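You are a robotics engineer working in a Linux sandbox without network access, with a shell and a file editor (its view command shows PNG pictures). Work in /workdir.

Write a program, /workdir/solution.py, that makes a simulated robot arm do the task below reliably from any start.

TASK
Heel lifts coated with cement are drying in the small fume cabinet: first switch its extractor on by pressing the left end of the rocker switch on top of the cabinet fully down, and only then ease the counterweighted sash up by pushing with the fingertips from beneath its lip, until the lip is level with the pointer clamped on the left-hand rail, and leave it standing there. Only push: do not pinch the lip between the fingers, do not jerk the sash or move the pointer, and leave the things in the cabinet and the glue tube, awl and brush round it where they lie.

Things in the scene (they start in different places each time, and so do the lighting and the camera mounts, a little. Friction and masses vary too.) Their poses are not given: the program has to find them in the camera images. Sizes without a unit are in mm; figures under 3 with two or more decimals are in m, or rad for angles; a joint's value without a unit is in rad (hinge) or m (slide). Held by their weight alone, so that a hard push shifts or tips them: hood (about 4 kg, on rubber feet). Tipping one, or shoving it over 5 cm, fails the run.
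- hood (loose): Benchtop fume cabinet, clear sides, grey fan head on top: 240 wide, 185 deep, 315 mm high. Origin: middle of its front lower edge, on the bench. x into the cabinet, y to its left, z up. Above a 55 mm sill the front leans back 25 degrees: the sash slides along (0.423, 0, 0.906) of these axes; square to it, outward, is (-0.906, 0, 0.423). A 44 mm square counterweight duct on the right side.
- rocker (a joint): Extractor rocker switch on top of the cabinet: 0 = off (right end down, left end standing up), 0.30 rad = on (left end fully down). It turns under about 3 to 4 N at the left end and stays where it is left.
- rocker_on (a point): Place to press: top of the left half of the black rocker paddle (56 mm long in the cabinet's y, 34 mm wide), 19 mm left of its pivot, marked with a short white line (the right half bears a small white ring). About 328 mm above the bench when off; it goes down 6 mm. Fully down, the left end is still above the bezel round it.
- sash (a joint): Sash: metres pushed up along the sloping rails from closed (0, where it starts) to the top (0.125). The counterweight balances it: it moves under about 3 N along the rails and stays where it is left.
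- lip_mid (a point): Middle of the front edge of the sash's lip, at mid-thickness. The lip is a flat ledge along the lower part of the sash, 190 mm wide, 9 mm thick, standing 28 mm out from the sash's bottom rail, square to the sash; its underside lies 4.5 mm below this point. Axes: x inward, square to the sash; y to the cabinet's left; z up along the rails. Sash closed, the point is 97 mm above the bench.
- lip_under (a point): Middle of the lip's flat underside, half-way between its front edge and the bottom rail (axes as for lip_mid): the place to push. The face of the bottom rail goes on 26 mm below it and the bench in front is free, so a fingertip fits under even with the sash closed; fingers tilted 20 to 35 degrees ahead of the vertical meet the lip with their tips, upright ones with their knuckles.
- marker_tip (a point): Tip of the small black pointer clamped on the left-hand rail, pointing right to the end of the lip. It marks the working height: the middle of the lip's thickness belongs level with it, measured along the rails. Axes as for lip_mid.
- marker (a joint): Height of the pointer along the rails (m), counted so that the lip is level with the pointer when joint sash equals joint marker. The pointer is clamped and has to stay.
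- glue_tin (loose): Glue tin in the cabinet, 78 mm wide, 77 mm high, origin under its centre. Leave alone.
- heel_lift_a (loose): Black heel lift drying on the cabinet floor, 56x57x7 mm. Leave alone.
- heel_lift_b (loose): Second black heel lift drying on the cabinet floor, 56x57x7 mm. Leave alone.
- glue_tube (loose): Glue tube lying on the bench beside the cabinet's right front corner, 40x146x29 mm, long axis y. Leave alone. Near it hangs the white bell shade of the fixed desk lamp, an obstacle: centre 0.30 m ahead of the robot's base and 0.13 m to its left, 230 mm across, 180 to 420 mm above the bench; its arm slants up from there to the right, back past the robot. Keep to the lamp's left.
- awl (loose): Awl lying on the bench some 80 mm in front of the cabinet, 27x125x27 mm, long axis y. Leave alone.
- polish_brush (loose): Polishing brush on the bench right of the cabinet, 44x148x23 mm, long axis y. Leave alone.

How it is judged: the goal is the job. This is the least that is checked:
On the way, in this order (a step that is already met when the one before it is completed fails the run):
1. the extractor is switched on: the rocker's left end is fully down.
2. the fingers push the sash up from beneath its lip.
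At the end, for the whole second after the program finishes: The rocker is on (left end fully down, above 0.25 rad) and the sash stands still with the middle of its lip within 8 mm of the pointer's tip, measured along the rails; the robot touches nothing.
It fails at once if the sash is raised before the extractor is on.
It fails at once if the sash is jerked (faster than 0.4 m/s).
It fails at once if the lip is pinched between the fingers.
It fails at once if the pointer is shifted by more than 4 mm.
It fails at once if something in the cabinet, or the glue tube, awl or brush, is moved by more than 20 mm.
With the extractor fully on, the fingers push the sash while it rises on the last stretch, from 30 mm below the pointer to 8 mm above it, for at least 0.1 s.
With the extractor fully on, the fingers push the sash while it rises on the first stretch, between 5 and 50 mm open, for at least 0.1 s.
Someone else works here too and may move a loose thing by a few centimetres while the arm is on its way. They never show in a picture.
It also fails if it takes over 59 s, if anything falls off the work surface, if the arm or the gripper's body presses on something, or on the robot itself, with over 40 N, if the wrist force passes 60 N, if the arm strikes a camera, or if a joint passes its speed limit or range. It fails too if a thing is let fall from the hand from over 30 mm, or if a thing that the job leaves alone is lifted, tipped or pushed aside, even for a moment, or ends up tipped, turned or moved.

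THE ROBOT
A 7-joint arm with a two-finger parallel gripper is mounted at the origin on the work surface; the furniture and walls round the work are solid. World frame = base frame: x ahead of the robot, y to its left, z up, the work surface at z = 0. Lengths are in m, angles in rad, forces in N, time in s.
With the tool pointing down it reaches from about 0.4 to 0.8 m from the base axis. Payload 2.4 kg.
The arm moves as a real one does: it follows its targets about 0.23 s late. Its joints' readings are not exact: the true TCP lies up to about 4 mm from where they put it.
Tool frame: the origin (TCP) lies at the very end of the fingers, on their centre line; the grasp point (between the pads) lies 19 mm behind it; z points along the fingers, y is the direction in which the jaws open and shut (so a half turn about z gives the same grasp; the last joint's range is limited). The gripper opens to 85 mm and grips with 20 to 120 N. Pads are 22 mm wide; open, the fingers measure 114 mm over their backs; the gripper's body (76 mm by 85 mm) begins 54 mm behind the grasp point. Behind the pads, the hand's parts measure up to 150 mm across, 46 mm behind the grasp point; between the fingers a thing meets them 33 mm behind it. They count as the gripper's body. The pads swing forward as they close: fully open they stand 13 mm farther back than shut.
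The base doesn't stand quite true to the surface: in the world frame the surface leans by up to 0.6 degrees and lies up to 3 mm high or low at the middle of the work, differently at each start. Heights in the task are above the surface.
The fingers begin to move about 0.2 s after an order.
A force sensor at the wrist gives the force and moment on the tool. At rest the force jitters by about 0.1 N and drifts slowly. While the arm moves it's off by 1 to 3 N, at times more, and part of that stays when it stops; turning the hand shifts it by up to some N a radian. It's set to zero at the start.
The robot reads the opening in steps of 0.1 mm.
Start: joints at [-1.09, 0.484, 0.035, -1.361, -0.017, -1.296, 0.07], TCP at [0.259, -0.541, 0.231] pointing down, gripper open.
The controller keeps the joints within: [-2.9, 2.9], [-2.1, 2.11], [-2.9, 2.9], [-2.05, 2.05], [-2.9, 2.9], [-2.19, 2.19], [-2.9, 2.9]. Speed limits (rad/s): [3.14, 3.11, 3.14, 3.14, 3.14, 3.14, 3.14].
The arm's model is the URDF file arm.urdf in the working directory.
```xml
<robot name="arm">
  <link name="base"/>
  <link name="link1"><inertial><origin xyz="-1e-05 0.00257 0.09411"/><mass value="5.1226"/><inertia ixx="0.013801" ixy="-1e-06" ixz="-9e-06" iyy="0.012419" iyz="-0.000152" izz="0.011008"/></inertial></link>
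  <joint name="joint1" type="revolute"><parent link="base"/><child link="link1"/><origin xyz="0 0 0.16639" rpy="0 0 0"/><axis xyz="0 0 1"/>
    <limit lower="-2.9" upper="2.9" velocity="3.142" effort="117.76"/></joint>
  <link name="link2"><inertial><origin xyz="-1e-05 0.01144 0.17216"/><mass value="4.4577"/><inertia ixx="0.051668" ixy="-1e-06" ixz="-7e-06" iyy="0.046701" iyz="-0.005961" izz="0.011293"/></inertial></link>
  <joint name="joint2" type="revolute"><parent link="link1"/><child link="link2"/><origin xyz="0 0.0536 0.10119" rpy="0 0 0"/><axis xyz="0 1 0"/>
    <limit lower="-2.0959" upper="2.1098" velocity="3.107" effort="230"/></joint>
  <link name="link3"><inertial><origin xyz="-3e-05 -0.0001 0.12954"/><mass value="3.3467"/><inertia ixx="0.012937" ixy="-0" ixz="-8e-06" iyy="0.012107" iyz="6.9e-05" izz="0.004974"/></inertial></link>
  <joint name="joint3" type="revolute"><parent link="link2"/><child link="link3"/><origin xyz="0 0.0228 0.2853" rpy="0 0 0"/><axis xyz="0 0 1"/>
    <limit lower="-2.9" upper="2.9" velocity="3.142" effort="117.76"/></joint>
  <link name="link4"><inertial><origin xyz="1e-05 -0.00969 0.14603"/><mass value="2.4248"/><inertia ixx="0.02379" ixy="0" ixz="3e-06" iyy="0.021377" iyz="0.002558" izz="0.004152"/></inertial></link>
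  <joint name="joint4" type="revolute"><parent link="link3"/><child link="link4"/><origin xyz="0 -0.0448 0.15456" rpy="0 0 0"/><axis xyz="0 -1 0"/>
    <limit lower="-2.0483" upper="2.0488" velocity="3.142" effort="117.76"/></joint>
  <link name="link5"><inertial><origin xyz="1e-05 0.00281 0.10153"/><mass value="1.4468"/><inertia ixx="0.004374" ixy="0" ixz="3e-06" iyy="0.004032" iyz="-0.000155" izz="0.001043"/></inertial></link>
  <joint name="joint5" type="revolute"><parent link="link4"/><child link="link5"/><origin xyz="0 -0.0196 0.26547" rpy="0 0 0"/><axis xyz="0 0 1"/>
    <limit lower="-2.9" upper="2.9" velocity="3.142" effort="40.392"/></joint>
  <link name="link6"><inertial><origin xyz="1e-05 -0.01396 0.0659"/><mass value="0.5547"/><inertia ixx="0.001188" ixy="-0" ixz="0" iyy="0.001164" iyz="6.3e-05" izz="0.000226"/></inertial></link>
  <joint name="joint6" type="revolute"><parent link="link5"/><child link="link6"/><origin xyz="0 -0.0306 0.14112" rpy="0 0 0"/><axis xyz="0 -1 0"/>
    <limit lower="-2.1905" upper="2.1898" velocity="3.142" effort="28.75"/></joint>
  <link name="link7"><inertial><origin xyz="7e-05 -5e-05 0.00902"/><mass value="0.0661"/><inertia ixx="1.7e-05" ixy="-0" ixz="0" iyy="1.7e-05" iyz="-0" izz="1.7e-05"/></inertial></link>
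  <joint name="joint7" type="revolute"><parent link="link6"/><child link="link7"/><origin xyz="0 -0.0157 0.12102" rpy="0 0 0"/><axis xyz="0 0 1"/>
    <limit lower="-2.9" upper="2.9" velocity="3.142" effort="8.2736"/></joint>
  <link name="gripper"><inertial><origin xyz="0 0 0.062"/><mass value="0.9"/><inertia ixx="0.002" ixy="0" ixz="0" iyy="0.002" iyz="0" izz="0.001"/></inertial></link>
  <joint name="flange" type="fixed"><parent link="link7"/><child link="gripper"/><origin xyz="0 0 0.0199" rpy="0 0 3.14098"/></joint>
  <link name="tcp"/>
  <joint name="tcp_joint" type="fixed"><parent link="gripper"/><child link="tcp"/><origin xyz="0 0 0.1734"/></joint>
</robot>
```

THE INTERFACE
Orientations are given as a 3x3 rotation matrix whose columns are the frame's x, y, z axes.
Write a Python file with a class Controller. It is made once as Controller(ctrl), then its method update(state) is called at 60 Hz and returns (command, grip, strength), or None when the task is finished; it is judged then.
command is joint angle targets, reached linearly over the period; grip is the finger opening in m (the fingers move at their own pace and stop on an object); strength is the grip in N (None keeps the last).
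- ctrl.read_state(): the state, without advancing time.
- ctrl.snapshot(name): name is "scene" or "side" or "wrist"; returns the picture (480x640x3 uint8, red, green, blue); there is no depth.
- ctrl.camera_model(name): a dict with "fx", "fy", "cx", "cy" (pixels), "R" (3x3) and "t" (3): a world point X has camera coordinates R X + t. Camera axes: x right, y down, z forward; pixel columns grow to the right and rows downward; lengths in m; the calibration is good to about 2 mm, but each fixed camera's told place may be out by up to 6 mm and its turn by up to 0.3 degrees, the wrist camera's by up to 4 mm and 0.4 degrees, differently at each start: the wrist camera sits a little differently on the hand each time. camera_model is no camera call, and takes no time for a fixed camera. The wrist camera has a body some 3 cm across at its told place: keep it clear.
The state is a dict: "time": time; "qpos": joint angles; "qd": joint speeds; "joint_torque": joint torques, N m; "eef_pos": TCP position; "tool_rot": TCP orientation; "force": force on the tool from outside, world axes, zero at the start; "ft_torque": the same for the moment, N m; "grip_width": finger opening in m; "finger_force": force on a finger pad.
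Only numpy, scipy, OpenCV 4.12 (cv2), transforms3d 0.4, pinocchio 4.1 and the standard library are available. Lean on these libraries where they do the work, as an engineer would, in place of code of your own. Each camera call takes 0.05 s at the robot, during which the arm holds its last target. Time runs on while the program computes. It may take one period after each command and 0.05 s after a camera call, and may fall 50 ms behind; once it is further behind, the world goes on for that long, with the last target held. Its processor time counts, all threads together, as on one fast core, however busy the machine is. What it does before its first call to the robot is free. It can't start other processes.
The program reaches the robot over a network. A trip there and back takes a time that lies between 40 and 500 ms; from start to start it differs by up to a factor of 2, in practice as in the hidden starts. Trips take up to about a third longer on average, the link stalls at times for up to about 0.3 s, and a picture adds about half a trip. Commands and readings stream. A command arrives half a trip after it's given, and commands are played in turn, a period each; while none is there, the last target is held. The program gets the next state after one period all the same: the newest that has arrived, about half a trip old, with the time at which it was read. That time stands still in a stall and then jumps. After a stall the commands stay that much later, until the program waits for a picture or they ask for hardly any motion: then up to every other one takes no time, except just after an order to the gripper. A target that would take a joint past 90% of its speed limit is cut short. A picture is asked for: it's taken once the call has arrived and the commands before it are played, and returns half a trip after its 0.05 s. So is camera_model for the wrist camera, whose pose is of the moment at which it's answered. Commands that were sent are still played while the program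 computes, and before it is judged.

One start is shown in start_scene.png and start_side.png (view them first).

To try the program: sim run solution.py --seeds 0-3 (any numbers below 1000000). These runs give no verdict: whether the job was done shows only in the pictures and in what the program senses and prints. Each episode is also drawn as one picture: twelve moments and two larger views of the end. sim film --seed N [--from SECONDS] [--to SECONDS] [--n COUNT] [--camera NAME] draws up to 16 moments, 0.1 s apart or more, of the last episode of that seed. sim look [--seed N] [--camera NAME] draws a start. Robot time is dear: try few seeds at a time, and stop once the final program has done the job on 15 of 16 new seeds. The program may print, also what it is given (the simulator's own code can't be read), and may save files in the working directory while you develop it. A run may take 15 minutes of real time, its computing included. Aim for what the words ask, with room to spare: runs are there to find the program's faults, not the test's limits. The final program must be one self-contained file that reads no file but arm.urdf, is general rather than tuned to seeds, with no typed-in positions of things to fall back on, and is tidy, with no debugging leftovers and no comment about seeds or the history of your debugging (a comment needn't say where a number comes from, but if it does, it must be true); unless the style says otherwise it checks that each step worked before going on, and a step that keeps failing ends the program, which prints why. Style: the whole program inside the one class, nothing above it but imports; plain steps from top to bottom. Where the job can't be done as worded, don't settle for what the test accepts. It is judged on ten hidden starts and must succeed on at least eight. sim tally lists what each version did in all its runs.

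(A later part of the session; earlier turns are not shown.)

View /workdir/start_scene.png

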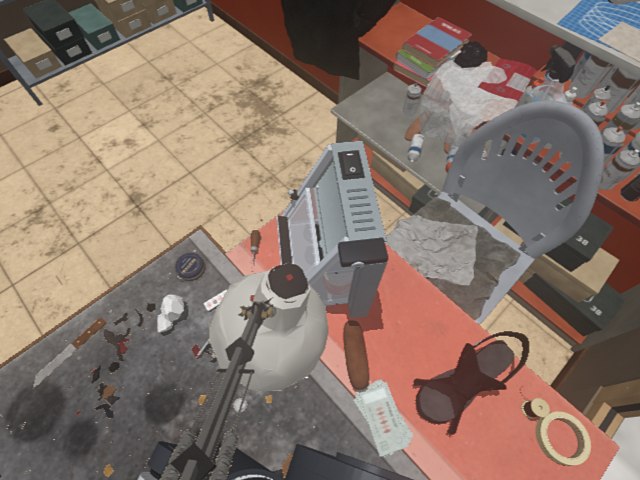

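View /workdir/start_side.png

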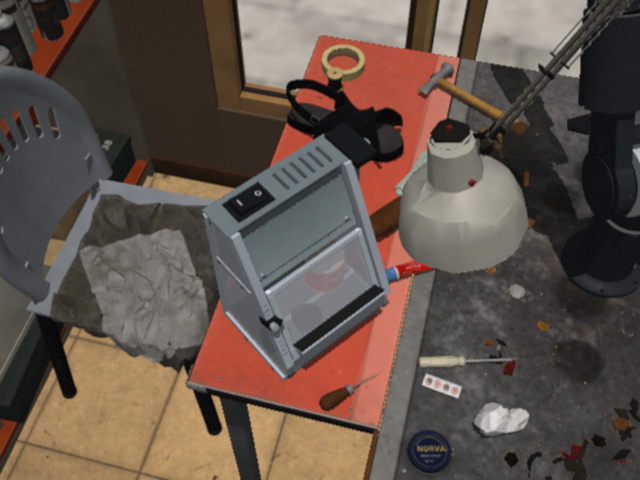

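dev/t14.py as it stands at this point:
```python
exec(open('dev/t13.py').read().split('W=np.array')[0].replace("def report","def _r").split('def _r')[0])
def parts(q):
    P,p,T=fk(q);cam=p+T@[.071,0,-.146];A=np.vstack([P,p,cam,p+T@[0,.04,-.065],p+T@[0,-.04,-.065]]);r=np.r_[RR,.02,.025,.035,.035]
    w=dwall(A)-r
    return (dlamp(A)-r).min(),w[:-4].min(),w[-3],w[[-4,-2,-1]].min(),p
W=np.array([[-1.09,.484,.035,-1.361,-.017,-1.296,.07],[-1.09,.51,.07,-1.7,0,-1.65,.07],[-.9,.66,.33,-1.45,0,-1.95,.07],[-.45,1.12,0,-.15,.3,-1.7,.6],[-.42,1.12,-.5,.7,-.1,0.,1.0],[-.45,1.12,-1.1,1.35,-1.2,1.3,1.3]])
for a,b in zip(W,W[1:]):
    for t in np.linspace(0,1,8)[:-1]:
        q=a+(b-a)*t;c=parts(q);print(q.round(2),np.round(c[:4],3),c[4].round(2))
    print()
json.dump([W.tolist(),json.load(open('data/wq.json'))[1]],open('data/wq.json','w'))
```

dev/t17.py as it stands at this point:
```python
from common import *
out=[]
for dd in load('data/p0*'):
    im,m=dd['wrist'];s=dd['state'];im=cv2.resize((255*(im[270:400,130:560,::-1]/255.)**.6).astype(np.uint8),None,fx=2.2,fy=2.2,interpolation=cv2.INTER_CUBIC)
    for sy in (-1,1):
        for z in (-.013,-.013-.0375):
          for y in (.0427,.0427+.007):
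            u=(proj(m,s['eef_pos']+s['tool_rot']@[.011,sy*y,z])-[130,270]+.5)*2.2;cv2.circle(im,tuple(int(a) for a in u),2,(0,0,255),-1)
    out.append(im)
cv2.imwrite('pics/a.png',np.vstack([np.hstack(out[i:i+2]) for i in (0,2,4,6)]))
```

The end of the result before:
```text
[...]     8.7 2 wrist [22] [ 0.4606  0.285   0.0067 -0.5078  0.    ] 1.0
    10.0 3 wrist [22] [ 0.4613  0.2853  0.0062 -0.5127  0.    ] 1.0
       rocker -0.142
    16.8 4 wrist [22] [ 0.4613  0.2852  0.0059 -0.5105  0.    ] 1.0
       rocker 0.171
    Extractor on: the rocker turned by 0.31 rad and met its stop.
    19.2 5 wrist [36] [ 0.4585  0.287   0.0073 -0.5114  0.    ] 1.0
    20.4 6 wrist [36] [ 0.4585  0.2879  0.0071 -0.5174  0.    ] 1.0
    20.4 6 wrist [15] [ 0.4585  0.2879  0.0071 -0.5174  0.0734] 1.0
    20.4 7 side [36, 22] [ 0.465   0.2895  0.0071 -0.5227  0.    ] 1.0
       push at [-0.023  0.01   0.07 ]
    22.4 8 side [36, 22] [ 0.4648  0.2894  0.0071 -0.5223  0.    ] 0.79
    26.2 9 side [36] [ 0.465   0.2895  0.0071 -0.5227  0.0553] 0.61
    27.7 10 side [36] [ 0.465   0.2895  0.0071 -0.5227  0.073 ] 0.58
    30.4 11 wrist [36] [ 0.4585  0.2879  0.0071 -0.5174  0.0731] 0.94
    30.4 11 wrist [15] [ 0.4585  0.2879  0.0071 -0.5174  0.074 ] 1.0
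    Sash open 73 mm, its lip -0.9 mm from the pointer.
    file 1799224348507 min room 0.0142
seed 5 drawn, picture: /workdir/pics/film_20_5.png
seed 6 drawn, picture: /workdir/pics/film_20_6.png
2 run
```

```bash
cd /workdir; cat solution.py; awk 'length>120' solution.py | wc -l
```

```text
import cv2
import numpy as np
import pinocchio as pin
from scipy.interpolate import PchipInterpolator
from scipy.ndimage import gaussian_filter1d, map_coordinates
from scipy.optimize import least_squares


class Controller:
    """Switches the fume cabinet's extractor on, then pushes its sash up to the pointer.

    The upper arm starts under the arch of the desk lamp and is too long to be drawn out of it.
    It stays there, with joint 2 held, while the forearm reaches over the shade to the lamp's left.

    A cabinet pose is (x, y, z, yaw, slide); slide is a part's travel along the rails.
    Lengths are in m, angles in rad, forces in N.
    """

    class Failure(Exception):
        """A step did not work."""

    RATE = 60

    # The cabinet, in its own axes.
    ACROSS = np.array([0.0, 1.0, 0.0])
    UP_RAILS = np.array([0.423, 0.0, 0.906])
    INTO_SASH = np.array([0.906, 0.0, -0.423])
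    LIP_MID = np.array([-0.018, 0.0, 0.097])
    BEZEL_MID = np.array([0.153, 0.060, 0.317])
    ROCKER_ON = np.array([0.153, 0.079, 0.328])
    MARK_OFFSET = 0.018
    SASH_TRAVEL = 0.125

    # How the shut fingers are held.
    PAD_HALF_WIDTH = 0.011
    PRESS_LEAN = np.radians(20)
    PUSH_TILT = np.radians(22)
    PUSH_OVERLAP = 0.020
    PUSH_GAP = 0.010

    # Joint waypoints: away from the window post, elbow down and turned over, forearm over the lamp.
    SHOULDER = 1.125
    ROUTE = np.array([[-1.09, 0.51, 0.07, -1.70, 0.0, -1.65, 0.07],
                      [-0.90, 0.66, 0.33, -1.45, 0.0, -1.95, 0.07],
                      [-0.45, SHOULDER, 0.00, -0.15, 0.3, -1.70, 0.60],
                      [-0.42, SHOULDER, -0.50, 0.70, -0.1, 0.00, 1.00],
                      [-0.45, SHOULDER, -1.10, 1.30, -1.2, 1.35, 1.30]])

    # The fixed lamp: the shade as radii along its axis, its upper arm as a rod.
    SHADE_AXIS = np.array([[0.336, 0.110, 0.413], [0.292, 0.135, 0.205]])
    SHADE_PROFILE = np.array([[0.0, 0.0], [0.003, 0.035], [0.020, 0.042], [0.085, 0.050],
                              [0.115, 0.085], [0.150, 0.105], [0.214, 0.116]])
    LAMP_ROD = np.array([[0.275, 0.105, 0.405], [0.100, -0.075, 0.675]])
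    LAMP_ROD_RADIUS = 0.020

    # The robot's links as capsules: joint, both ends in its frame, radius.
    LINKS = ((2, (0, 0.023, 0.13), (0, 0.023, 0.30), 0.054),
             (3, (0, 0, 0.03), (0, 0, 0.11), 0.042),
             (4, (0, -0.010, 0), (0, 0.095, 0), 0.056),
             (4, (0, -0.020, 0.05), (0, -0.020, 0.28), 0.041),
             (5, (0, 0, 0.03), (0, 0, 0.10), 0.033),
             (6, (0, 0, 0), (0, 0.065, 0), 0.044),
             (6, (0, -0.016, 0.04), (0, -0.016, 0.24), 0.044))

    def __init__(self, ctrl):
        self.ctrl = ctrl
        self.model = pin.buildModelFromUrdf("arm.urdf")
        self.data = self.model.createData()
        self.tcp = self.model.getFrameId("tcp")
        self.lip, self.bezel, self.pointer = self.outlines()
        self.state = ctrl.read_state()
        self.target = self.state["qpos"].copy()
        self.grip = self.state["grip_width"]
        self.pose = None
        self.view = None
        self.steps = self.job()

    def update(self, state):
        self.state = state
        try:
            next(self.steps)
        except StopIteration:
            return None
        except self.Failure as reason:
            print(f"Stopped at {state['time']:.1f} s: {reason}")
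            return None
        return self.target.copy(), self.grip, 20.0

    # ---- The job ----

    def job(self):
        self.find_cabinet()
        yield from self.reach_over_lamp()
        yield from self.switch_extractor_on()
        yield from self.raise_sash()

    def find_cabinet(self):
        """Search the bench ahead of the robot with both fixed cameras."""
        for _ in range(3):
            views = [self.look("side"), self.look("scene")]
            parts = [self.lip, self.bezel]
            rough = self.search(views, parts, np.array([0.55, 0.15, 0, 0, 0]),
                                span=(0.25, 0.40, 0, 1.3, 0), step=(0.008, 0.008, 1, 0.07, 1))
            fits = [self.refine([view], parts, rough, free=[0, 1, 3]) for view in views]
            poses = [pose for pose, seen in fits if seen > 0.6]
            if poses:
                self.pose = np.mean(poses, axis=0)
                return
        raise self.Failure("the fixed cameras do not show the cabinet")

    def reach_over_lamp(self):
        yield from self.follow([self.target, self.ROUTE[0]], speed=0.7)
        self.grip = 0.0
        yield from self.follow(self.ROUTE, speed=1.0)
        if self.state["grip_width"] > 0.003:
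            raise self.Failure("the fingers do not shut")

    def switch_extractor_on(self):
        rot = self.hand_rotation(0.0, self.PRESS_LEAN)
        viewpoint = (self.ROCKER_ON + (0.015, -0.015, 0.065), rot)
        # The leaning fingertips touch with their right edge, which is aimed at the white line.
        spot = self.ROCKER_ON + 0.006 * self.ACROSS
        height = np.array([0.0, 0.0, 1.0])

        yield from self.inspect(viewpoint, self.bezel)
        angle_off = self.rocker_angle()
        for _ in range(3):
            yield from self.move([(spot + 0.010 * height, rot)], speed=0.06)
            yield from self.settle()
            bottomed = yield from self.press_down(depth=0.035, force=10.0)
            yield from self.move([(spot + 0.010 * height, rot), viewpoint], speed=0.08, limit=None)
            yield from self.inspect(viewpoint, self.bezel)
            turned = self.rocker_angle() - angle_off
            if bottomed and turned > 0.2:
                print(f"Extractor on: the rocker turned by {turned:.2f} rad and met its stop.")
                return
        raise self.Failure("the rocker does not go down, so the sash stays shut")

    def raise_sash(self):
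        viewpoint = (np.array([0.0, 0.03, 0.28]), self.hand_rotation(np.radians(20), np.radians(12)))
        clear_of_top = (np.array([0.06, 0.05, 0.385]), self.hand_rotation(np.radians(8), np.radians(18)))
        # On the way down the hand is more upright than for pushing, which keeps the arm further from the lamp.
        upright = self.hand_rotation(self.PUSH_TILT - np.radians(5), np.radians(2))
        yield from self.move([clear_of_top, viewpoint], speed=0.14)

        sash = 0.0
        for _ in range(3):
            yield from self.inspect(viewpoint, self.lip, sash)
            marker = self.along_rails(self.view, self.pointer, self.pose)
            side_pose = self.seen_from_side(self.pose, sash)
            tip, rot = self.pushing_pose()
            yield from self.move([(self.beside_lip(tip, rot, sash, back=0.05), upright)], speed=0.12)
            if self.shift(self.seen_from_side(side_pose, sash), side_pose, self.lip) > 0.004:
                continue
            yield from self.move([(self.beside_lip(tip, rot, sash, back=0.0), rot)], speed=0.04)
            yield from self.push_lip(tip, rot, sash, marker, side_pose)

            yield from self.move([viewpoint], speed=0.12)
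            yield from self.settle()
            view = self.look("wrist")
            sash = self.along_rails(view, self.lip, self.pose)
            above = sash - self.along_rails(view, self.pointer, self.pose)
            if above > 0.006:
                raise self.Failure(f"the lip has gone {1000 * above:.1f} mm past the pointer")
            if above > -0.004:
                print(f"Sash open {1000 * sash:.0f} mm, its lip {1000 * above:+.1f} mm from the pointer.")
                return
        raise self.Failure("the lip does not come up to the pointer")

    def push_lip(self, tip, rot, sash, marker, side_pose):
        """Push up in shortening strokes, reading the lip in the side camera after each, then back out."""
        travel = sash - 0.006
        yield from self.move([(tip + travel * self.UP_RAILS, rot)], speed=0.02)
        for _ in range(5):
            left = marker - sash
            if left < 0.0015 or travel - sash > 0.020:
                break
            travel += left - 0.012 if left > 0.035 else left
            yield from self.move([(tip + travel * self.UP_RAILS, rot)], speed=0.04 if left > 0.035 else 0.02)
            yield from self.settle()
            sash = self.along_rails(self.look("side"), self.lip, side_pose)
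        yield from self.move([(self.beside_lip(tip, rot, travel, back=0.0), rot)], speed=0.03)
        yield from self.move([(self.beside_lip(tip, rot, travel, back=0.045), rot)], speed=0.07)

    def inspect(self, viewpoint, part, slide=0.0):
        """Measure the cabinet's pose from the wrist; go after the cabinet if it has been moved."""
        for _ in range(3):
            yield from self.move([viewpoint], speed=0.10)
            yield from self.settle()
            self.view = self.look("wrist")
            before = np.r_[self.pose[:4], slide]
            rough = self.search([self.view], [part], before,
                                span=(0.06, 0.06, 0, 0.24, 0), step=(0.004, 0.004, 1, 0.04, 1))
            pose, seen = self.refine([self.view], [part], rough, free=[0, 1, 2, 3])
            if seen < 0.6:
                self.pose = self.seen_from_side(self.pose, slide)
                continue
            self.pose = pose
            if self.shift(pose, before, part) < 0.02:
                return
        raise self.Failure("the wrist camera gets no steady view of the cabinet")

    def seen_from_side(self, near, sash):
        """The cabinet's pose as the side camera has it."""
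        views, parts = [self.look("side")], [self.lip, self.bezel]
        rough = self.search(views, parts, np.r_[near[:4], sash],
                            span=(0.06, 0.06, 0, 0.24, 0), step=(0.005, 0.005, 1, 0.04, 1))
        pose, seen = self.refine(views, parts, rough, free=[0, 1, 3])
        if seen < 0.3:
            raise self.Failure("the side camera has lost the cabinet")
        return pose

    def shift(self, pose, other, part):
        """The farthest that a point of the part lies apart between two poses."""
        return np.linalg.norm(self.to_world(pose, part[0]) - self.to_world(other, part[0]), axis=1).max()

    # ---- Hand poses, in the cabinet's axes ----

    @staticmethod
    def hand_rotation(tilt, lean):
        """Fingers tilted into the cabinet and leaning to its left, the camera on the outer side."""
        down = np.diag([-1.0, 1.0, -1.0])
        return pin.exp3(np.array([0.0, -tilt, 0.0])) @ pin.exp3(np.array([lean, 0.0, 0.0])) @ down

    def pushing_pose(self):
        """The fingers' side against the lip's lower edge, wherever along it the lamp leaves most room."""
        rot = self.hand_rotation(self.PUSH_TILT, 0.0)
        edge = self.LIP_MID - 0.0045 * self.UP_RAILS
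        middle = edge + self.PUSH_OVERLAP * rot[:, 2] + self.PAD_HALF_WIDTH * rot[:, 0]
        tips = [middle + y * self.ACROSS for y in np.arange(-0.06, 0.056, 0.005)]
        room = [self.room(self.solve(self.place(self.beside_lip(tip, rot, 0.0, back=0.0), rot), self.target))
                for tip in tips]
        return tips[int(np.argmax(room))], rot

    def beside_lip(self, tip, rot, sash, back):
        """The pushing place at a given opening, set off from the lip and drawn back along the fingers."""
        return tip + sash * self.UP_RAILS + self.PUSH_GAP * rot[:, 0] - back * rot[:, 2]

    def place(self, position, rot):
        cabinet = pin.SE3(pin.exp3(np.array([0.0, 0.0, self.pose[3]])), self.pose[:3])
        return cabinet * pin.SE3(rot, position)

    # ---- Motion ----

    def move(self, hands, speed, limit=12.0):
        """Straight lines through hand poses given in the cabinet's axes, checked against the lamp."""
        path, length = [self.target], 0.0
        start = self.forward(self.target)
        for goal in (self.place(*hand) for hand in hands):
            shift = goal.translation - start.translation
            turn = pin.log3(start.rotation.T @ goal.rotation)
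            leg = max(np.linalg.norm(shift), 0.2 * np.linalg.norm(turn))
            for u in np.linspace(0, 1, int(leg / 0.01) + 2)[1:]:
                q = self.solve(pin.SE3(start.rotation @ pin.exp3(u * turn), start.translation + u * shift), path[-1])
                if self.room(q) < 0.0:
                    raise self.Failure("the cabinet stands where the lamp leaves the arm no way to it")
                path.append(q)
            start, length = goal, length + leg
        if length > 0.0005:
            yield from self.follow(path, duration=max(length / speed, 0.4), limit=limit)

    def follow(self, path, speed=None, duration=None, limit=None):
        """Ease along a joint path. If the wrist force changes by limit, retrace the last second and give up."""
        path = np.array(path)
        knots = np.r_[0.0, np.cumsum(np.abs(np.diff(path, axis=0)).max(axis=1) + 1e-9)]
        u = np.linspace(0, 1, int((duration or knots[-1] / speed) * self.RATE) + 1)
        targets = PchipInterpolator(knots, path)(knots[-1] * u * u * (3 - 2 * u))
        force = self.state["force"]
        for i in range(1, len(targets)):
            self.target = targets[i]
            yield
            if limit and np.linalg.norm(self.state["force"] - force) > limit:
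                for earlier in targets[i::-2][:self.RATE // 2]:
                    self.target = earlier
                    yield
                yield from self.settle()
                raise self.Failure("the hand met something in its way")

    def settle(self):
        """Wait for the arm to catch up with its target; joint friction may leave it a little short."""
        for tick in range(3 * self.RATE):
            yield
            if np.abs(self.state["qpos"] - self.target).max() < (0.0012 if tick < self.RATE else 0.005):
                return
        raise self.Failure("the arm does not reach its target")

    def press_down(self, depth, force):
        """Creep down, slower once touching, until the force is met. Returns whether it was."""
        goal = self.forward(self.target)
        floor = goal.translation[2] - depth
        readings = []
        for _ in range(6):
            yield
            readings.append(self.state["force"][2])
        rest = np.mean(readings)
        while goal.translation[2] > floor:
            load = np.mean(readings[-3:]) - rest
            if load > force:
                return True
            goal.translation[2] -= (0.004 if load > 2.0 else 0.010) / self.RATE
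            self.target = self.solve(goal, self.target)
            yield
            readings.append(self.state["force"][2])
        return False

    # ---- Kinematics ----

    def forward(self, q):
        pin.framesForwardKinematics(self.model, self.data, q)
        return self.data.oMf[self.tcp].copy()

    def solve(self, goal, seed):
        """Inverse kinematics with joint 2 held; None if the pose is out of reach."""
        q, moving = seed.copy(), [0, 2, 3, 4, 5, 6]
        for _ in range(40):
            error = pin.log6(self.forward(q).actInv(goal)).vector
            if np.abs(error).max() < 1e-6:
                return q if (np.abs(q) < self.model.upperPositionLimit - 0.025).all() else None
            jacobian = pin.computeFrameJacobian(self.model, self.data, q, self.tcp)
            change = np.linalg.lstsq(jacobian[:, moving], error, rcond=None)[0]
            q[moving] += change * min(1.0, 0.3 / np.abs(change).max())
        return None

    def room(self, q):
        """The least distance between the arm and the lamp."""
        if q is None:
            return -np.inf
        self.forward(q)
        frames = self.data.oMi
        points = np.vstack([np.linspace(a, b, 12) @ frames[j].rotation.T + frames[j].translation
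                            for j, a, b, _ in self.LINKS])
        radii = np.repeat([link[3] for link in self.LINKS], 12)
        top, rim = self.SHADE_AXIS
        axis = (rim - top) / np.linalg.norm(rim - top)
        section = np.c_[(points - top) @ axis, np.linalg.norm(np.cross(points - top, axis), axis=1)]
        gaps = [self.to_segment(section, a, b) for a, b in zip(self.SHADE_PROFILE, self.SHADE_PROFILE[1:])]
        gaps.append(self.to_segment(points, *self.LAMP_ROD) - self.LAMP_ROD_RADIUS)
        return (np.min(gaps, axis=0) - radii).min()

    @staticmethod
    def to_segment(points, a, b):
        along = np.clip((points - a) @ (b - a) / ((b - a) @ (b - a)), 0, 1)
        return np.linalg.norm(points - a - along[:, None] * (b - a), axis=1)

    # ---- Vision ----

    def outlines(self):
        """The edges of the black parts: points, their directions from black to light, whether they slide."""
        def outline(origin, axes, edges, slides):
            points = np.vstack([np.linspace(a, b, n) for a, b, _, n in edges]) / 1000
            normals = np.vstack([np.tile(normal / np.linalg.norm(normal), (n, 1)) for _, _, normal, n in edges])
            return origin + points @ axes, normals @ axes, slides

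        def rectangle(near, far, half, z, count):
            return [((near, 4 - half, z), (near, half - 4, z), (-1, 0, 0), count),
                    ((far, 4 - half, z), (far, half - 4, z), (1, 0, 0), count),
                    ((near + 7, half, z), (far - 7, half, z), (0, 1, 0), 4),
                    ((near + 7, -half, z), (far - 7, -half, z), (0, -1, 0), 4)]

        # In mm. The pointer: its nose's lower edge, where its clamp meets the rail, its screw's foot.
        sash_axes = np.array([self.INTO_SASH, self.ACROSS, self.UP_RAILS])
        pointer = [((13, 101, -1.1), (13, 107, -5.6), (0, -0.6, -0.8), 6),
                   ((25.5, 109, 8), (25.5, 119, 8), (0, 0, 1), 6),
                   ((17, 116, 6), (17, 120, 6), (0, 0, -1), 3)]
        return (outline(self.LIP_MID, sash_axes, rectangle(0.3, 27.3, 94, 4.5, 14), True),
                outline(self.BEZEL_MID, np.eye(3), rectangle(-22.7, 22.7, 35.2, 0, 7), False),
                outline(self.LIP_MID, sash_axes, pointer, True))

    def look(self, name):
        grey = self.ctrl.snapshot(name).astype(np.float32).mean(axis=2)
        return cv2.GaussianBlur(grey, (0, 0), 0.6), self.ctrl.camera_model(name)

    def to_world(self, pose, points, slides=False):
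        """Cabinet points in the world, for one pose or for an array of them."""
        x, y, z, yaw, slide = (pose[..., i, None] for i in range(5))
        px, py, pz = (points[:, i] + slides * slide * float(self.UP_RAILS[i]) for i in range(3))
        cos, sin = np.cos(yaw), np.sin(yaw)
        return np.stack([x + cos * px - sin * py, y + sin * px + cos * py, z + pz], axis=-1)

    @staticmethod
    def project(camera, points):
        seen = points @ camera["R"].T + camera["t"]
        return seen[..., :2] / seen[..., 2:] * (camera["fx"], camera["fy"]) + (camera["cx"], camera["cy"])

    def brightness(self, view, points):
        pixels = self.project(view[1], points)
        return map_coordinates(view[0], [pixels[..., 1], pixels[..., 0]], order=1, mode="nearest")

    def search(self, views, parts, centre, span, step, margin=0.006):
        """The pose on a grid round centre at which the parts are darkest against their surroundings."""
        axes = [c + np.arange(-s, s + 1e-9, d) for c, s, d in zip(centre, span, step)]
        poses = np.stack(np.meshgrid(*axes), axis=-1).reshape(-1, 5)
        for stride in (5, 1):
            score = np.zeros(len(poses))
            for points, normals, slides in parts:
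                light, dark = (self.to_world(poses, (points + side * normals)[::stride], slides)
                               for side in (margin, -margin))
                for view in views:
                    ratio = (self.brightness(view, light) + 10) / (self.brightness(view, dark) + 10)
                    score += np.clip(np.log(ratio), -0.7, 0.7).mean(axis=1)
            poses = poses[np.argsort(-score)[:1500]]
        return poses[0]

    def refine(self, views, parts, pose, free, reaches=(0.010, 0.005, 0.003)):
        """Fit the free terms of the pose to edges in the pictures. Also returns the share of edges matched."""
        pose = pose.copy()

        def misfit(values):
            trial = pose.copy()
            trial[free] = values
            return np.concatenate([((self.project(camera, self.to_world(trial, points, slides)) - pixels)
                                    * across).sum(axis=1) for camera, points, slides, pixels, across in found])

        for reach in reaches:
            found = [self.find_edges(view, part, pose, reach) for view in views for part in parts]
            if len(misfit(pose[free])) <= len(free):
                return pose, 0.0
            fit = least_squares(misfit, pose[free], loss="cauchy", f_scale=200 * reach, x_scale=0.001)
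            pose[free] = fit.x
        return pose, (np.abs(fit.fun) < 1.5).sum() / (len(views) * sum(len(part[0]) for part in parts))

    def find_edges(self, view, part, pose, reach):
        """Across each outline point, the sharpest step from black to light, with its direction in the picture."""
        points, normals, slides = part
        camera = view[1]

        def pixels_at(offset):
            return self.project(camera, self.to_world(pose, points + offset * normals, slides))

        offsets = np.linspace(-reach, reach, 61)
        rays = np.array([self.to_world(pose, points + offset * normals, slides) for offset in offsets])
        profile = np.sqrt(self.brightness(view, rays))
        slope = gaussian_filter1d(profile, 0.0005 / (offsets[1] - offsets[0]), axis=0, order=1, mode="nearest")
        best = slope.argmax(axis=0)
        index = np.arange(len(points))
        rise = profile[np.minimum(best + 20, 60), index] / profile[np.maximum(best - 20, 0), index].clip(1)
        good = (best > 0) & (best < 60) & (rise > 1.15)

        pixels = pixels_at(offsets[best][:, None])
        across = pixels_at(0.001) - pixels_at(0.0)
        across /= np.linalg.norm(across, axis=1, keepdims=True)
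        return camera, points[good], slides, pixels[good], across[good]

    def along_rails(self, view, part, pose):
        """How far up the rails the lip or the pointer stands."""
        half = self.SASH_TRAVEL / 2
        rough = self.search([view], [part], np.r_[pose[:4], half], span=(0, 0, 0, 0, half + 0.005),
                            step=(1, 1, 1, 1, 0.001), margin=0.003)
        fitted, seen = self.refine([view], [part], rough, free=[4], reaches=(0.004, 0.003))
        if seen < 0.2:
            raise self.Failure("the lip or the pointer cannot be made out")
        return fitted[4]

    def rocker_angle(self):
        """The paddle's slope, from the parallax between its white line and ring in the last wrist view."""
        x, y = np.meshgrid(np.linspace(-0.012, 0.012, 49), np.linspace(-0.028, 0.028, 113))
        grid = self.BEZEL_MID + np.c_[x.ravel(), y.ravel(), np.full(x.size, 0.007)]
        world = self.to_world(self.pose, grid)
        paddle = np.log(self.brightness(self.view, world) + 10).reshape(x.shape)
        whiteness = cv2.morphologyEx(paddle, cv2.MORPH_TOPHAT, np.ones((15, 15), np.uint8))
        marks = []
        for side in (1, -1):
            half = whiteness * (side * y > 0.005)
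            if half.max() < 0.4:
                raise self.Failure("the marks on the rocker cannot be made out")
            _, labels = cv2.connectedComponents((half > 0.45 * half.max()).astype(np.uint8))
            marks.append(world[labels.ravel() == labels.flat[half.argmax()]].mean(axis=0))
        line, ring = marks
        camera = self.view[1]
        sight = line + ring + 2 * camera["R"].T @ camera["t"]
        parallax = 2 * sight[:2] / sight[2]
        level = 2 * self.MARK_OFFSET * np.array([-np.sin(self.pose[3]), np.cos(self.pose[3])])
        return ((line - ring)[:2] - level) @ parallax / (parallax @ parallax) / self.MARK_OFFSET
0
```

```bash
cd /workdir; cat > dev/t22.py <<'E'
exec(open('dev/t14.py').read().split('W=np.array([[-1.09')[0])
D=load('data/r_*')[-1]
for st,q in D['log'][:470:20]:
    c=parts(st['qpos']);print('%.1f'%st['time'],np.round(c[:4],3),c[4].round(2))
E
python dev/t22.py; sim run solution.py --seeds 100-107
```

```text
0.0 [ 0.004 -0.008  0.01   0.003] [ 0.26 -0.54  0.23]
2.1 [ 0.004 -0.007  0.016  0.012] [ 0.25 -0.53  0.23]
2.4 [0.01  0.021 0.064 0.136] [ 0.19 -0.39  0.17]
2.7 [0.017 0.038 0.114 0.208] [ 0.16 -0.31  0.17]
3.1 [0.031 0.045 0.12  0.192] [ 0.22 -0.28  0.19]
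3.4 [0.041 0.078 0.153 0.18 ] [ 0.32 -0.26  0.2 ]
3.7 [0.051 0.086 0.15  0.178] [ 0.44 -0.27  0.18]
4.1 [0.056 0.101 0.137 0.178] [ 0.62 -0.27  0.17]
4.4 [0.051 0.13  0.119 0.165] [ 0.75 -0.31  0.24]
4.7 [0.047 0.131 0.092 0.116] [ 0.86 -0.38  0.41]
5.1 [0.046 0.127 0.117 0.095] [ 0.9  -0.41  0.7 ]
5.4 [0.045 0.243 0.252 0.205] [ 0.82 -0.28  1.  ]
5.7 [0.045 0.357 0.463 0.442] [ 0.67 -0.01  1.13]
6.0 [0.046 0.362 0.668 0.693] [0.57 0.26 1.03]
6.4 [0.046 0.366 0.805 0.862] [0.54 0.42 0.81]
6.7 [0.047 0.369 0.85  0.873] [0.56 0.44 0.62]
7.1 [0.048 0.37  0.852 0.848] [0.58 0.41 0.52]
7.4 [0.048 0.371 0.848 0.835] [0.59 0.4  0.49]
7.7 [0.047 0.377 0.84  0.818] [0.6  0.38 0.46]
8.1 [0.044 0.39  0.83  0.795] [0.62 0.35 0.43]
8.4 [0.04  0.404 0.823 0.775] [0.63 0.32 0.4 ]
8.7 [0.039 0.409 0.82  0.769] [0.64 0.31 0.39]
9.4 [0.039 0.409 0.82  0.769] [0.64 0.31 0.39]
9.7 [0.043 0.396 0.803 0.749] [0.64 0.29 0.39]
seed 100: ran (30.09 s, 1.36 s of it while the program computed)
  peaks (forces smoothed over 0.04 s; joint_speed as a share of its limit): {'wrist_N': 15.44, 'joint_speed': 0.56}
  printed:
    Extractor on: the rocker turned by 0.31 rad and met its stop.
    Sash open 69 mm, its lip -0.8 mm from the pointer.
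seed 101: ran (31.48 s, 1.31 s of it while the program computed)
  peaks (forces smoothed over 0.04 s; joint_speed as a share of its limit): {'wrist_N': 13.64, 'joint_speed': 0.56}
  printed:
    Extractor on: the rocker turned by 0.30 rad and met its stop.
    Sash open 108 mm, its lip +0.8 mm from the pointer.
seed 102: ran (29.77 s, 1.34 s of it while the program computed)
  peaks (forces smoothed over 0.04 s; joint_speed as a share of its limit): {'wrist_N': 17.34, 'joint_speed': 0.56}
  printed:
    Extractor on: the rocker turned by 0.27 rad and met its stop.
    Sash open 79 mm, its lip -0.5 mm from the pointer.
seed 103: ran (29.58 s, 1.34 s of it while the program computed)
  peaks (forces smoothed over 0.04 s; joint_speed as a share of its limit): {'wrist_N': 13.62, 'joint_speed': 0.56}
  printed:
    Extractor on: the rocker turned by 0.30 rad and met its stop.
    Sash open 46 mm, its lip -0.8 mm from the pointer.
seed 104: ran (30.92 s, 1.06 s of it while the program computed)
  peaks (forces smoothed over 0.04 s; joint_speed as a share of its limit): {'wrist_N': 14.08, 'joint_speed': 0.56}
  printed:
    Extractor on: the rocker turned by 0.30 rad and met its stop.
    Sash open 91 mm, its lip -1.0 mm from the pointer.
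seed 105: ran (30.4 s, 1.27 s of it while the program computed)
  peaks (forces smoothed over 0.04 s; joint_speed as a share of its limit): {'wrist_N': 16.22, 'joint_speed': 0.56}
  printed:
    Extractor on: the rocker turned by 0.31 rad and met its stop.
    Sash open 67 mm, its lip -1.7 mm from the pointer.
seed 106: ran (30.66 s, 1.05 s of it while the program computed)
  peaks (forces smoothed over 0.04 s; joint_speed as a share of its limit): {'wrist_N': 15.11, 'joint_speed': 0.56}
  printed:
    Extractor on: the rocker turned by 0.29 rad and met its stop.
    Sash open 73 mm, its lip +0.6 mm from the pointer.
seed 107: ran (30.59 s, 1.25 s of it while the program computed)
  peaks (forces smoothed over 0.04 s; joint_speed as a share of its limit): {'wrist_N': 13.22, 'joint_speed': 0.56}
  printed:
    Extractor on: the rocker turned by 0.31 rad and met its stop.
    Sash open 63 mm, its lip -0.6 mm from the pointer.
seed 100 drawn, picture: /workdir/pics/film_28_100.png
seed 101 drawn, picture: /workdir/pics/film_28_101.png
seed 102 drawn, picture: /workdir/pics/film_28_102.png
seed 103 drawn, picture: /workdir/pics/film_28_103.png
seed 104 drawn, picture: /workdir/pics/film_28_104.png
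seed 105 drawn, picture: /workdir/pics/film_28_105.png
seed 106 drawn, picture: /workdir/pics/film_28_106.png
seed 107 drawn, picture: /workdir/pics/film_28_107.png
8 run
```

```bash
cd /workdir; sim run solution.py --seeds 108-115; sim tally; python - <<'E'
import cv2,glob,numpy as np
F=sorted(glob.glob('pics/film_*_1[01][0-9].png'),key=lambda f:f[-7:])
ims=[]
for f in F:
    im=cv2.imread(f);w=im[675:,:600][60:290,20:440];s=im[675:,600:][150:420,120:400]
    o=np.hstack([cv2.resize(w,(493,270)),s]);cv2.putText(o,f[-7:-4],(5,25),0,.8,(0,255,255),2);ims.append(o)
while len(ims)%3: ims.append(0*ims[0])
cv2.imwrite('pics/a.png',np.vstack([np.hstack(ims[i:i+3]) for i in range(0,len(ims),3)]))
E
```

View /workdir/pics/a.png

```text
seed 108: ran (30.48 s, 1.32 s of it while the program computed)
  peaks (forces smoothed over 0.04 s; joint_speed as a share of its limit): {'wrist_N': 15.28, 'joint_speed': 0.56}
  printed:
    Extractor on: the rocker turned by 0.30 rad and met its stop.
    Sash open 74 mm, its lip -2.8 mm from the pointer.
seed 109: ran (30.37 s, 1.3 s of it while the program computed)
  peaks (forces smoothed over 0.04 s; joint_speed as a share of its limit): {'wrist_N': 15.28, 'joint_speed': 0.56}
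  printed:
    Extractor on: the rocker turned by 0.31 rad and met its stop.
    Sash open 89 mm, its lip -0.8 mm from the pointer.
seed 110: ran (31.47 s, 1.24 s of it while the program computed)
  peaks (forces smoothed over 0.04 s; joint_speed as a share of its limit): {'wrist_N': 14.14, 'joint_speed': 0.56}
  printed:
    Extractor on: the rocker turned by 0.29 rad and met its stop.
    Sash open 92 mm, its lip -0.2 mm from the pointer.
seed 111: ran (29.59 s, 1.4 s of it while the program computed)
  peaks (forces smoothed over 0.04 s; joint_speed as a share of its limit): {'wrist_N': 14.1, 'joint_speed': 0.56}
  printed:
    Extractor on: the rocker turned by 0.30 rad and met its stop.
    Sash open 60 mm, its lip -0.6 mm from the pointer.
seed 112: ran (31.46 s, 1.42 s of it while the program computed)
  peaks (forces smoothed over 0.04 s; joint_speed as a share of its limit): {'wrist_N': 14.61, 'joint_speed': 0.56}
  printed:
    Extractor on: the rocker turned by 0.29 rad and met its stop.
    Sash open 74 mm, its lip -1.1 mm from the pointer.
seed 113: ran (29.84 s, 1.29 s of it while the program computed)
  peaks (forces smoothed over 0.04 s; joint_speed as a share of its limit): {'wrist_N': 14.47, 'joint_speed': 0.56}
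  printed:
    Extractor on: the rocker turned by 0.30 rad and met its stop.
    Sash open 62 mm, its lip -0.5 mm from the pointer.
seed 114: ran (30.53 s, 1.22 s of it while the program computed)
  peaks (forces smoothed over 0.04 s; joint_speed as a share of its limit): {'wrist_N': 13.93, 'joint_speed': 0.56}
  printed:
    Extractor on: the rocker turned by 0.31 rad and met its stop.
    Sash open 49 mm, its lip -0.9 mm from the pointer.
seed 115: ran (29.13 s, 1.32 s of it while the program computed)
  peaks (forces smoothed over 0.04 s; joint_speed as a share of its limit): {'wrist_N': 12.84, 'joint_speed': 0.56}
  printed:
    Extractor on: the rocker turned by 0.32 rad and met its stop.
    Sash open 47 mm, its lip +0.3 mm from the pointer.
seed 108 drawn, picture: /workdir/pics/film_36_108.png
seed 109 drawn, picture: /workdir/pics/film_36_109.png
seed 110 drawn, picture: /workdir/pics/film_36_110.png
seed 111 drawn, picture: /workdir/pics/film_36_111.png
seed 112 drawn, picture: /workdir/pics/film_36_112.png
seed 113 drawn, picture: /workdir/pics/film_36_113.png
seed 114 drawn, picture: /workdir/pics/film_36_114.png
seed 115 drawn, picture: /workdir/pics/film_36_115.png
8 run
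version 1, dev/probe0.py: 8 runs, on seeds 0-7; peak wrist force 0 N, highest fall 0 mm, largest shift of a thing to be left alone 0 mm
version 2, dev/probe1.py: 1 runs, on seeds 0; peak wrist force 1 N, highest fall 0 mm, largest shift of a thing to be left alone 0 mm
version 3, dev/probe2.py: 1 runs, on seeds 0; peak wrist force 2 N, highest fall 0 mm, largest shift of a thing to be left alone 0 mm
version 4, dev/probe3.py: 1 runs, on seeds 0; peak wrist force 5 N, highest fall 0 mm, largest shift of a thing to be left alone 0 mm
version 5, dev/probe3.py: 1 runs, on seeds 0; peak wrist force 2 N, highest fall 0 mm, largest shift of a thing to be left alone 0 mm
version 6, dev/run.py: 1 runs, on seeds 0; peak wrist force 47 N, highest fall 0 mm, largest shift of a thing to be left alone 0 mm
version 7, dev/run.py: 1 runs, on seeds 0; peak wrist force 14 N, highest fall 0 mm, largest shift of a thing to be left alone 0 mm
version 8, dev/run.py: 4 runs, on seeds 1-4; peak wrist force 14 N, highest fall 0 mm, largest shift of a thing to be left alone 0 mm
version 9, dev/run.py: 2 runs, on seeds 5-6; peak wrist force 16 N, highest fall 0 mm, largest shift of a thing to be left alone 0 mm
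version 10, solution.py as it stands: 16 runs, on seeds 100-115; peak wrist force 17 N, highest fall 0 mm, largest shift of a thing to be left alone 0 mm
```

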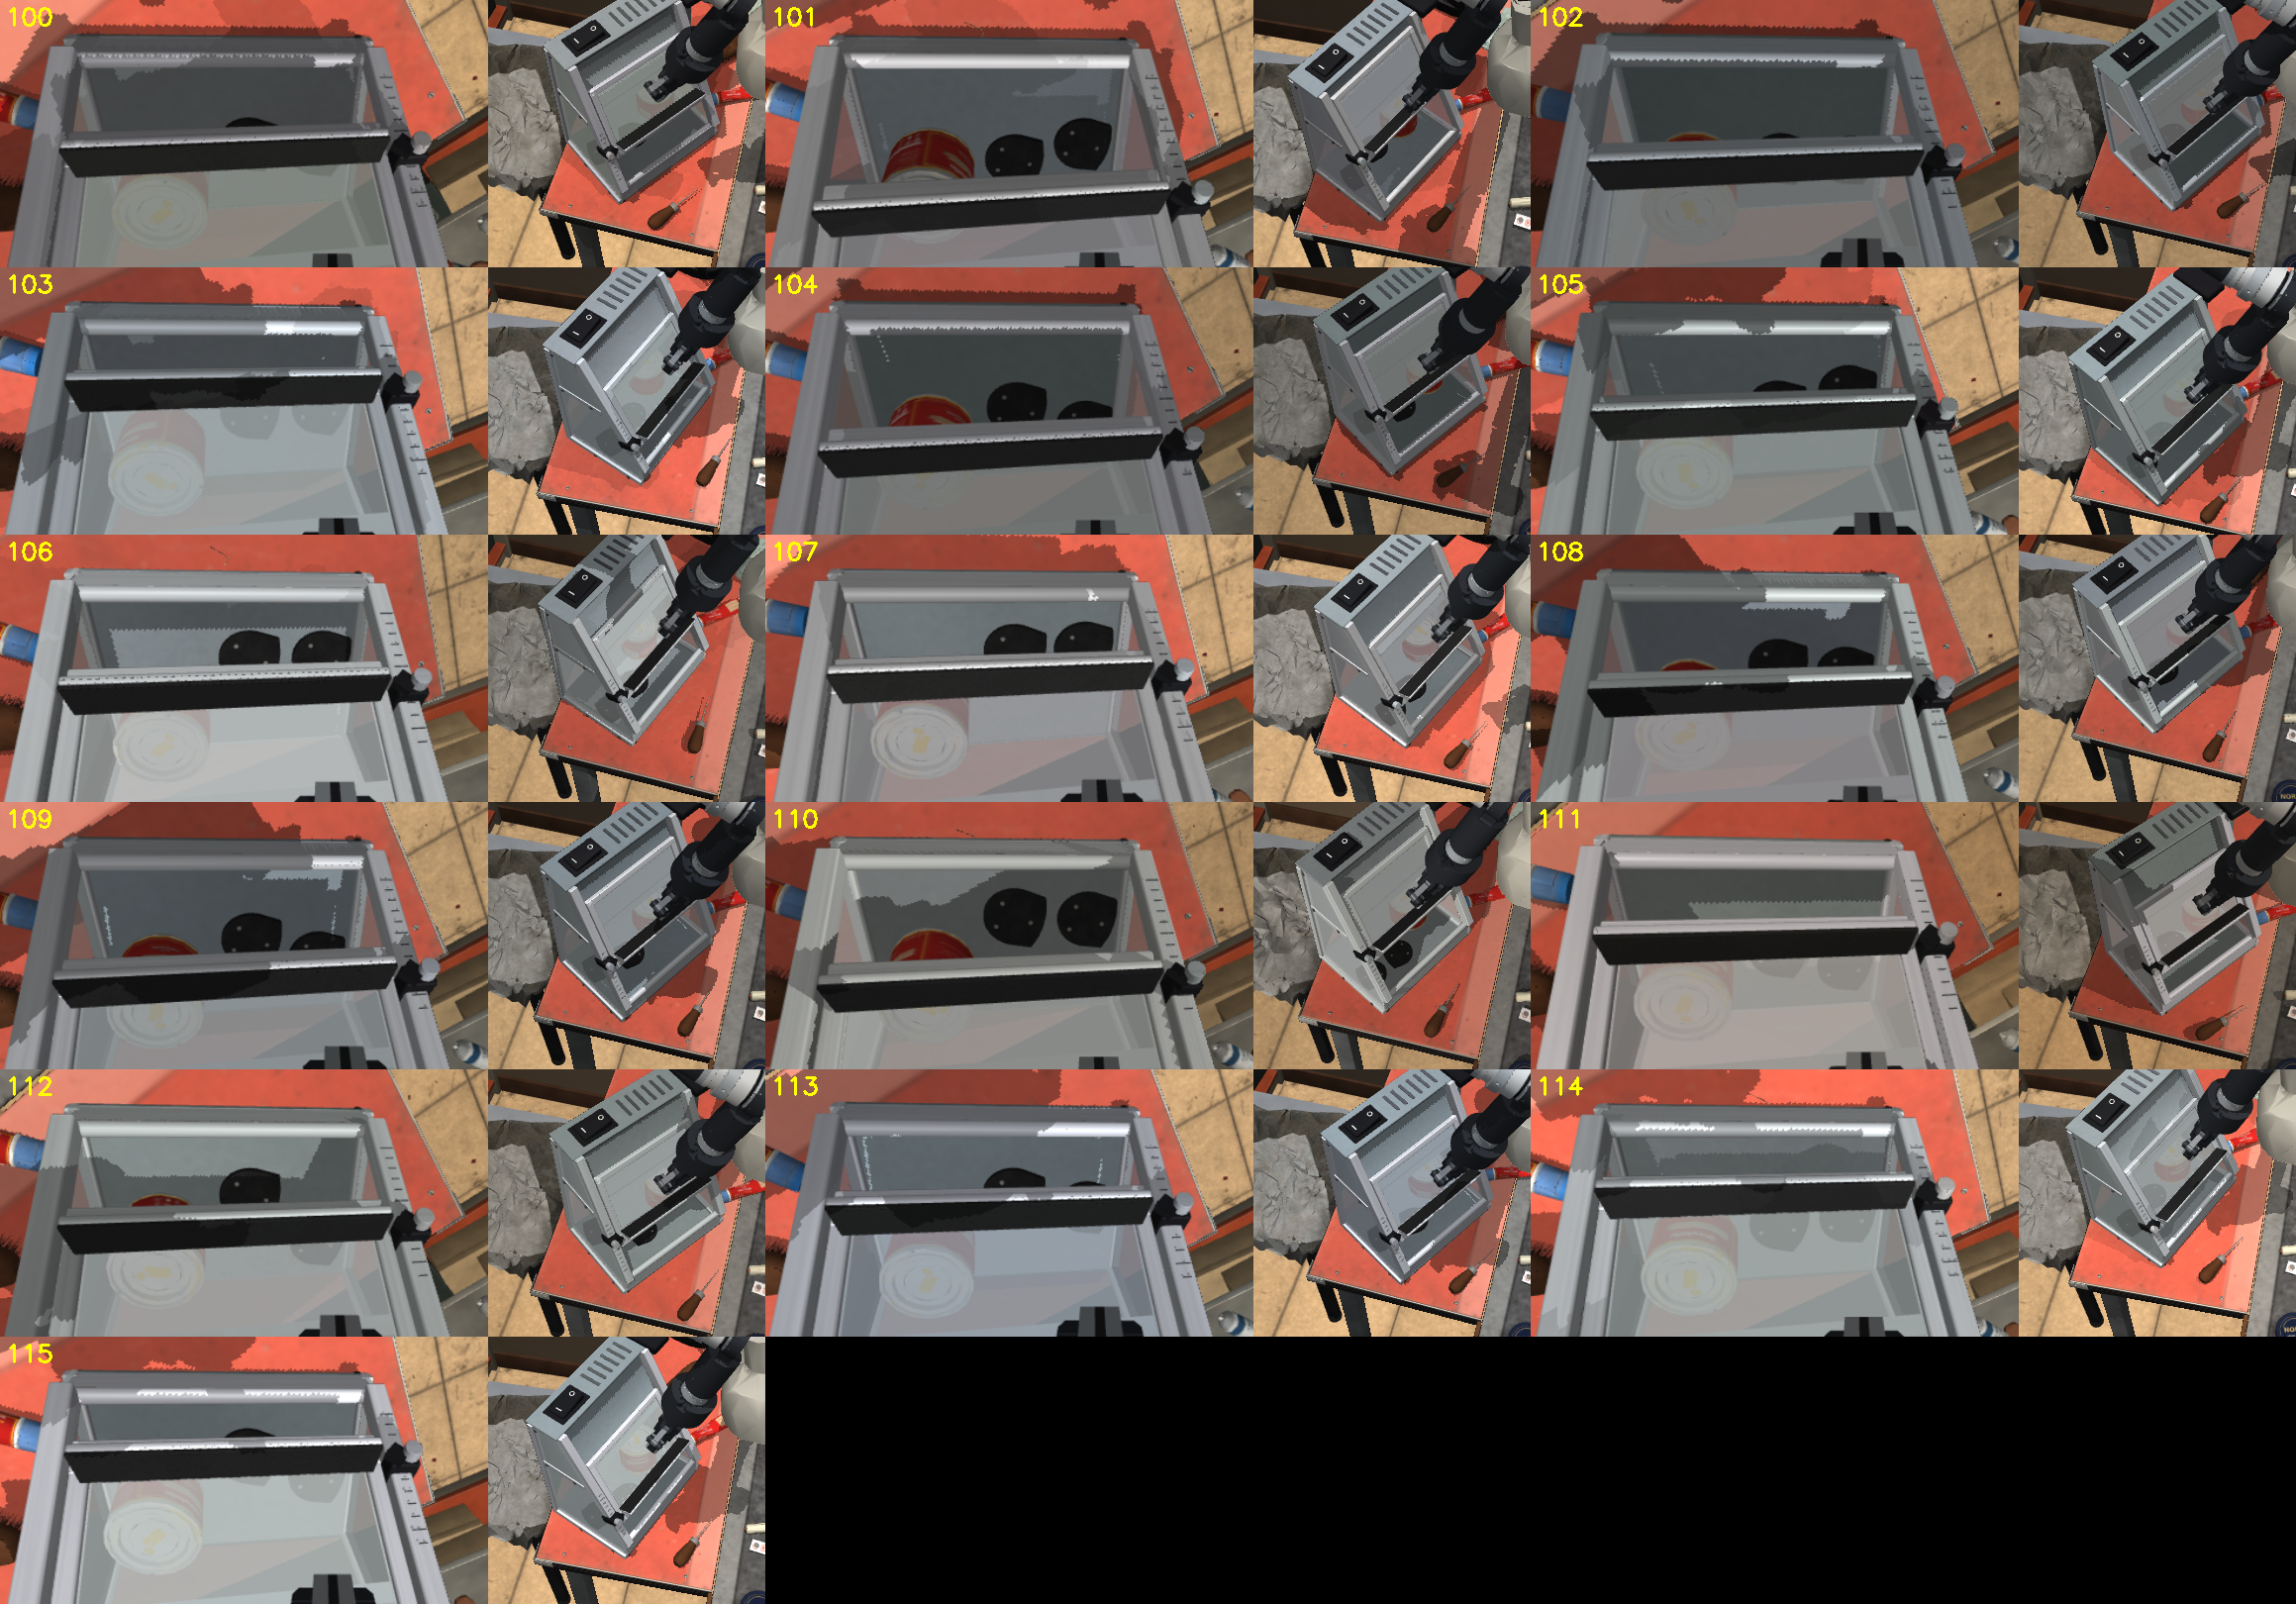

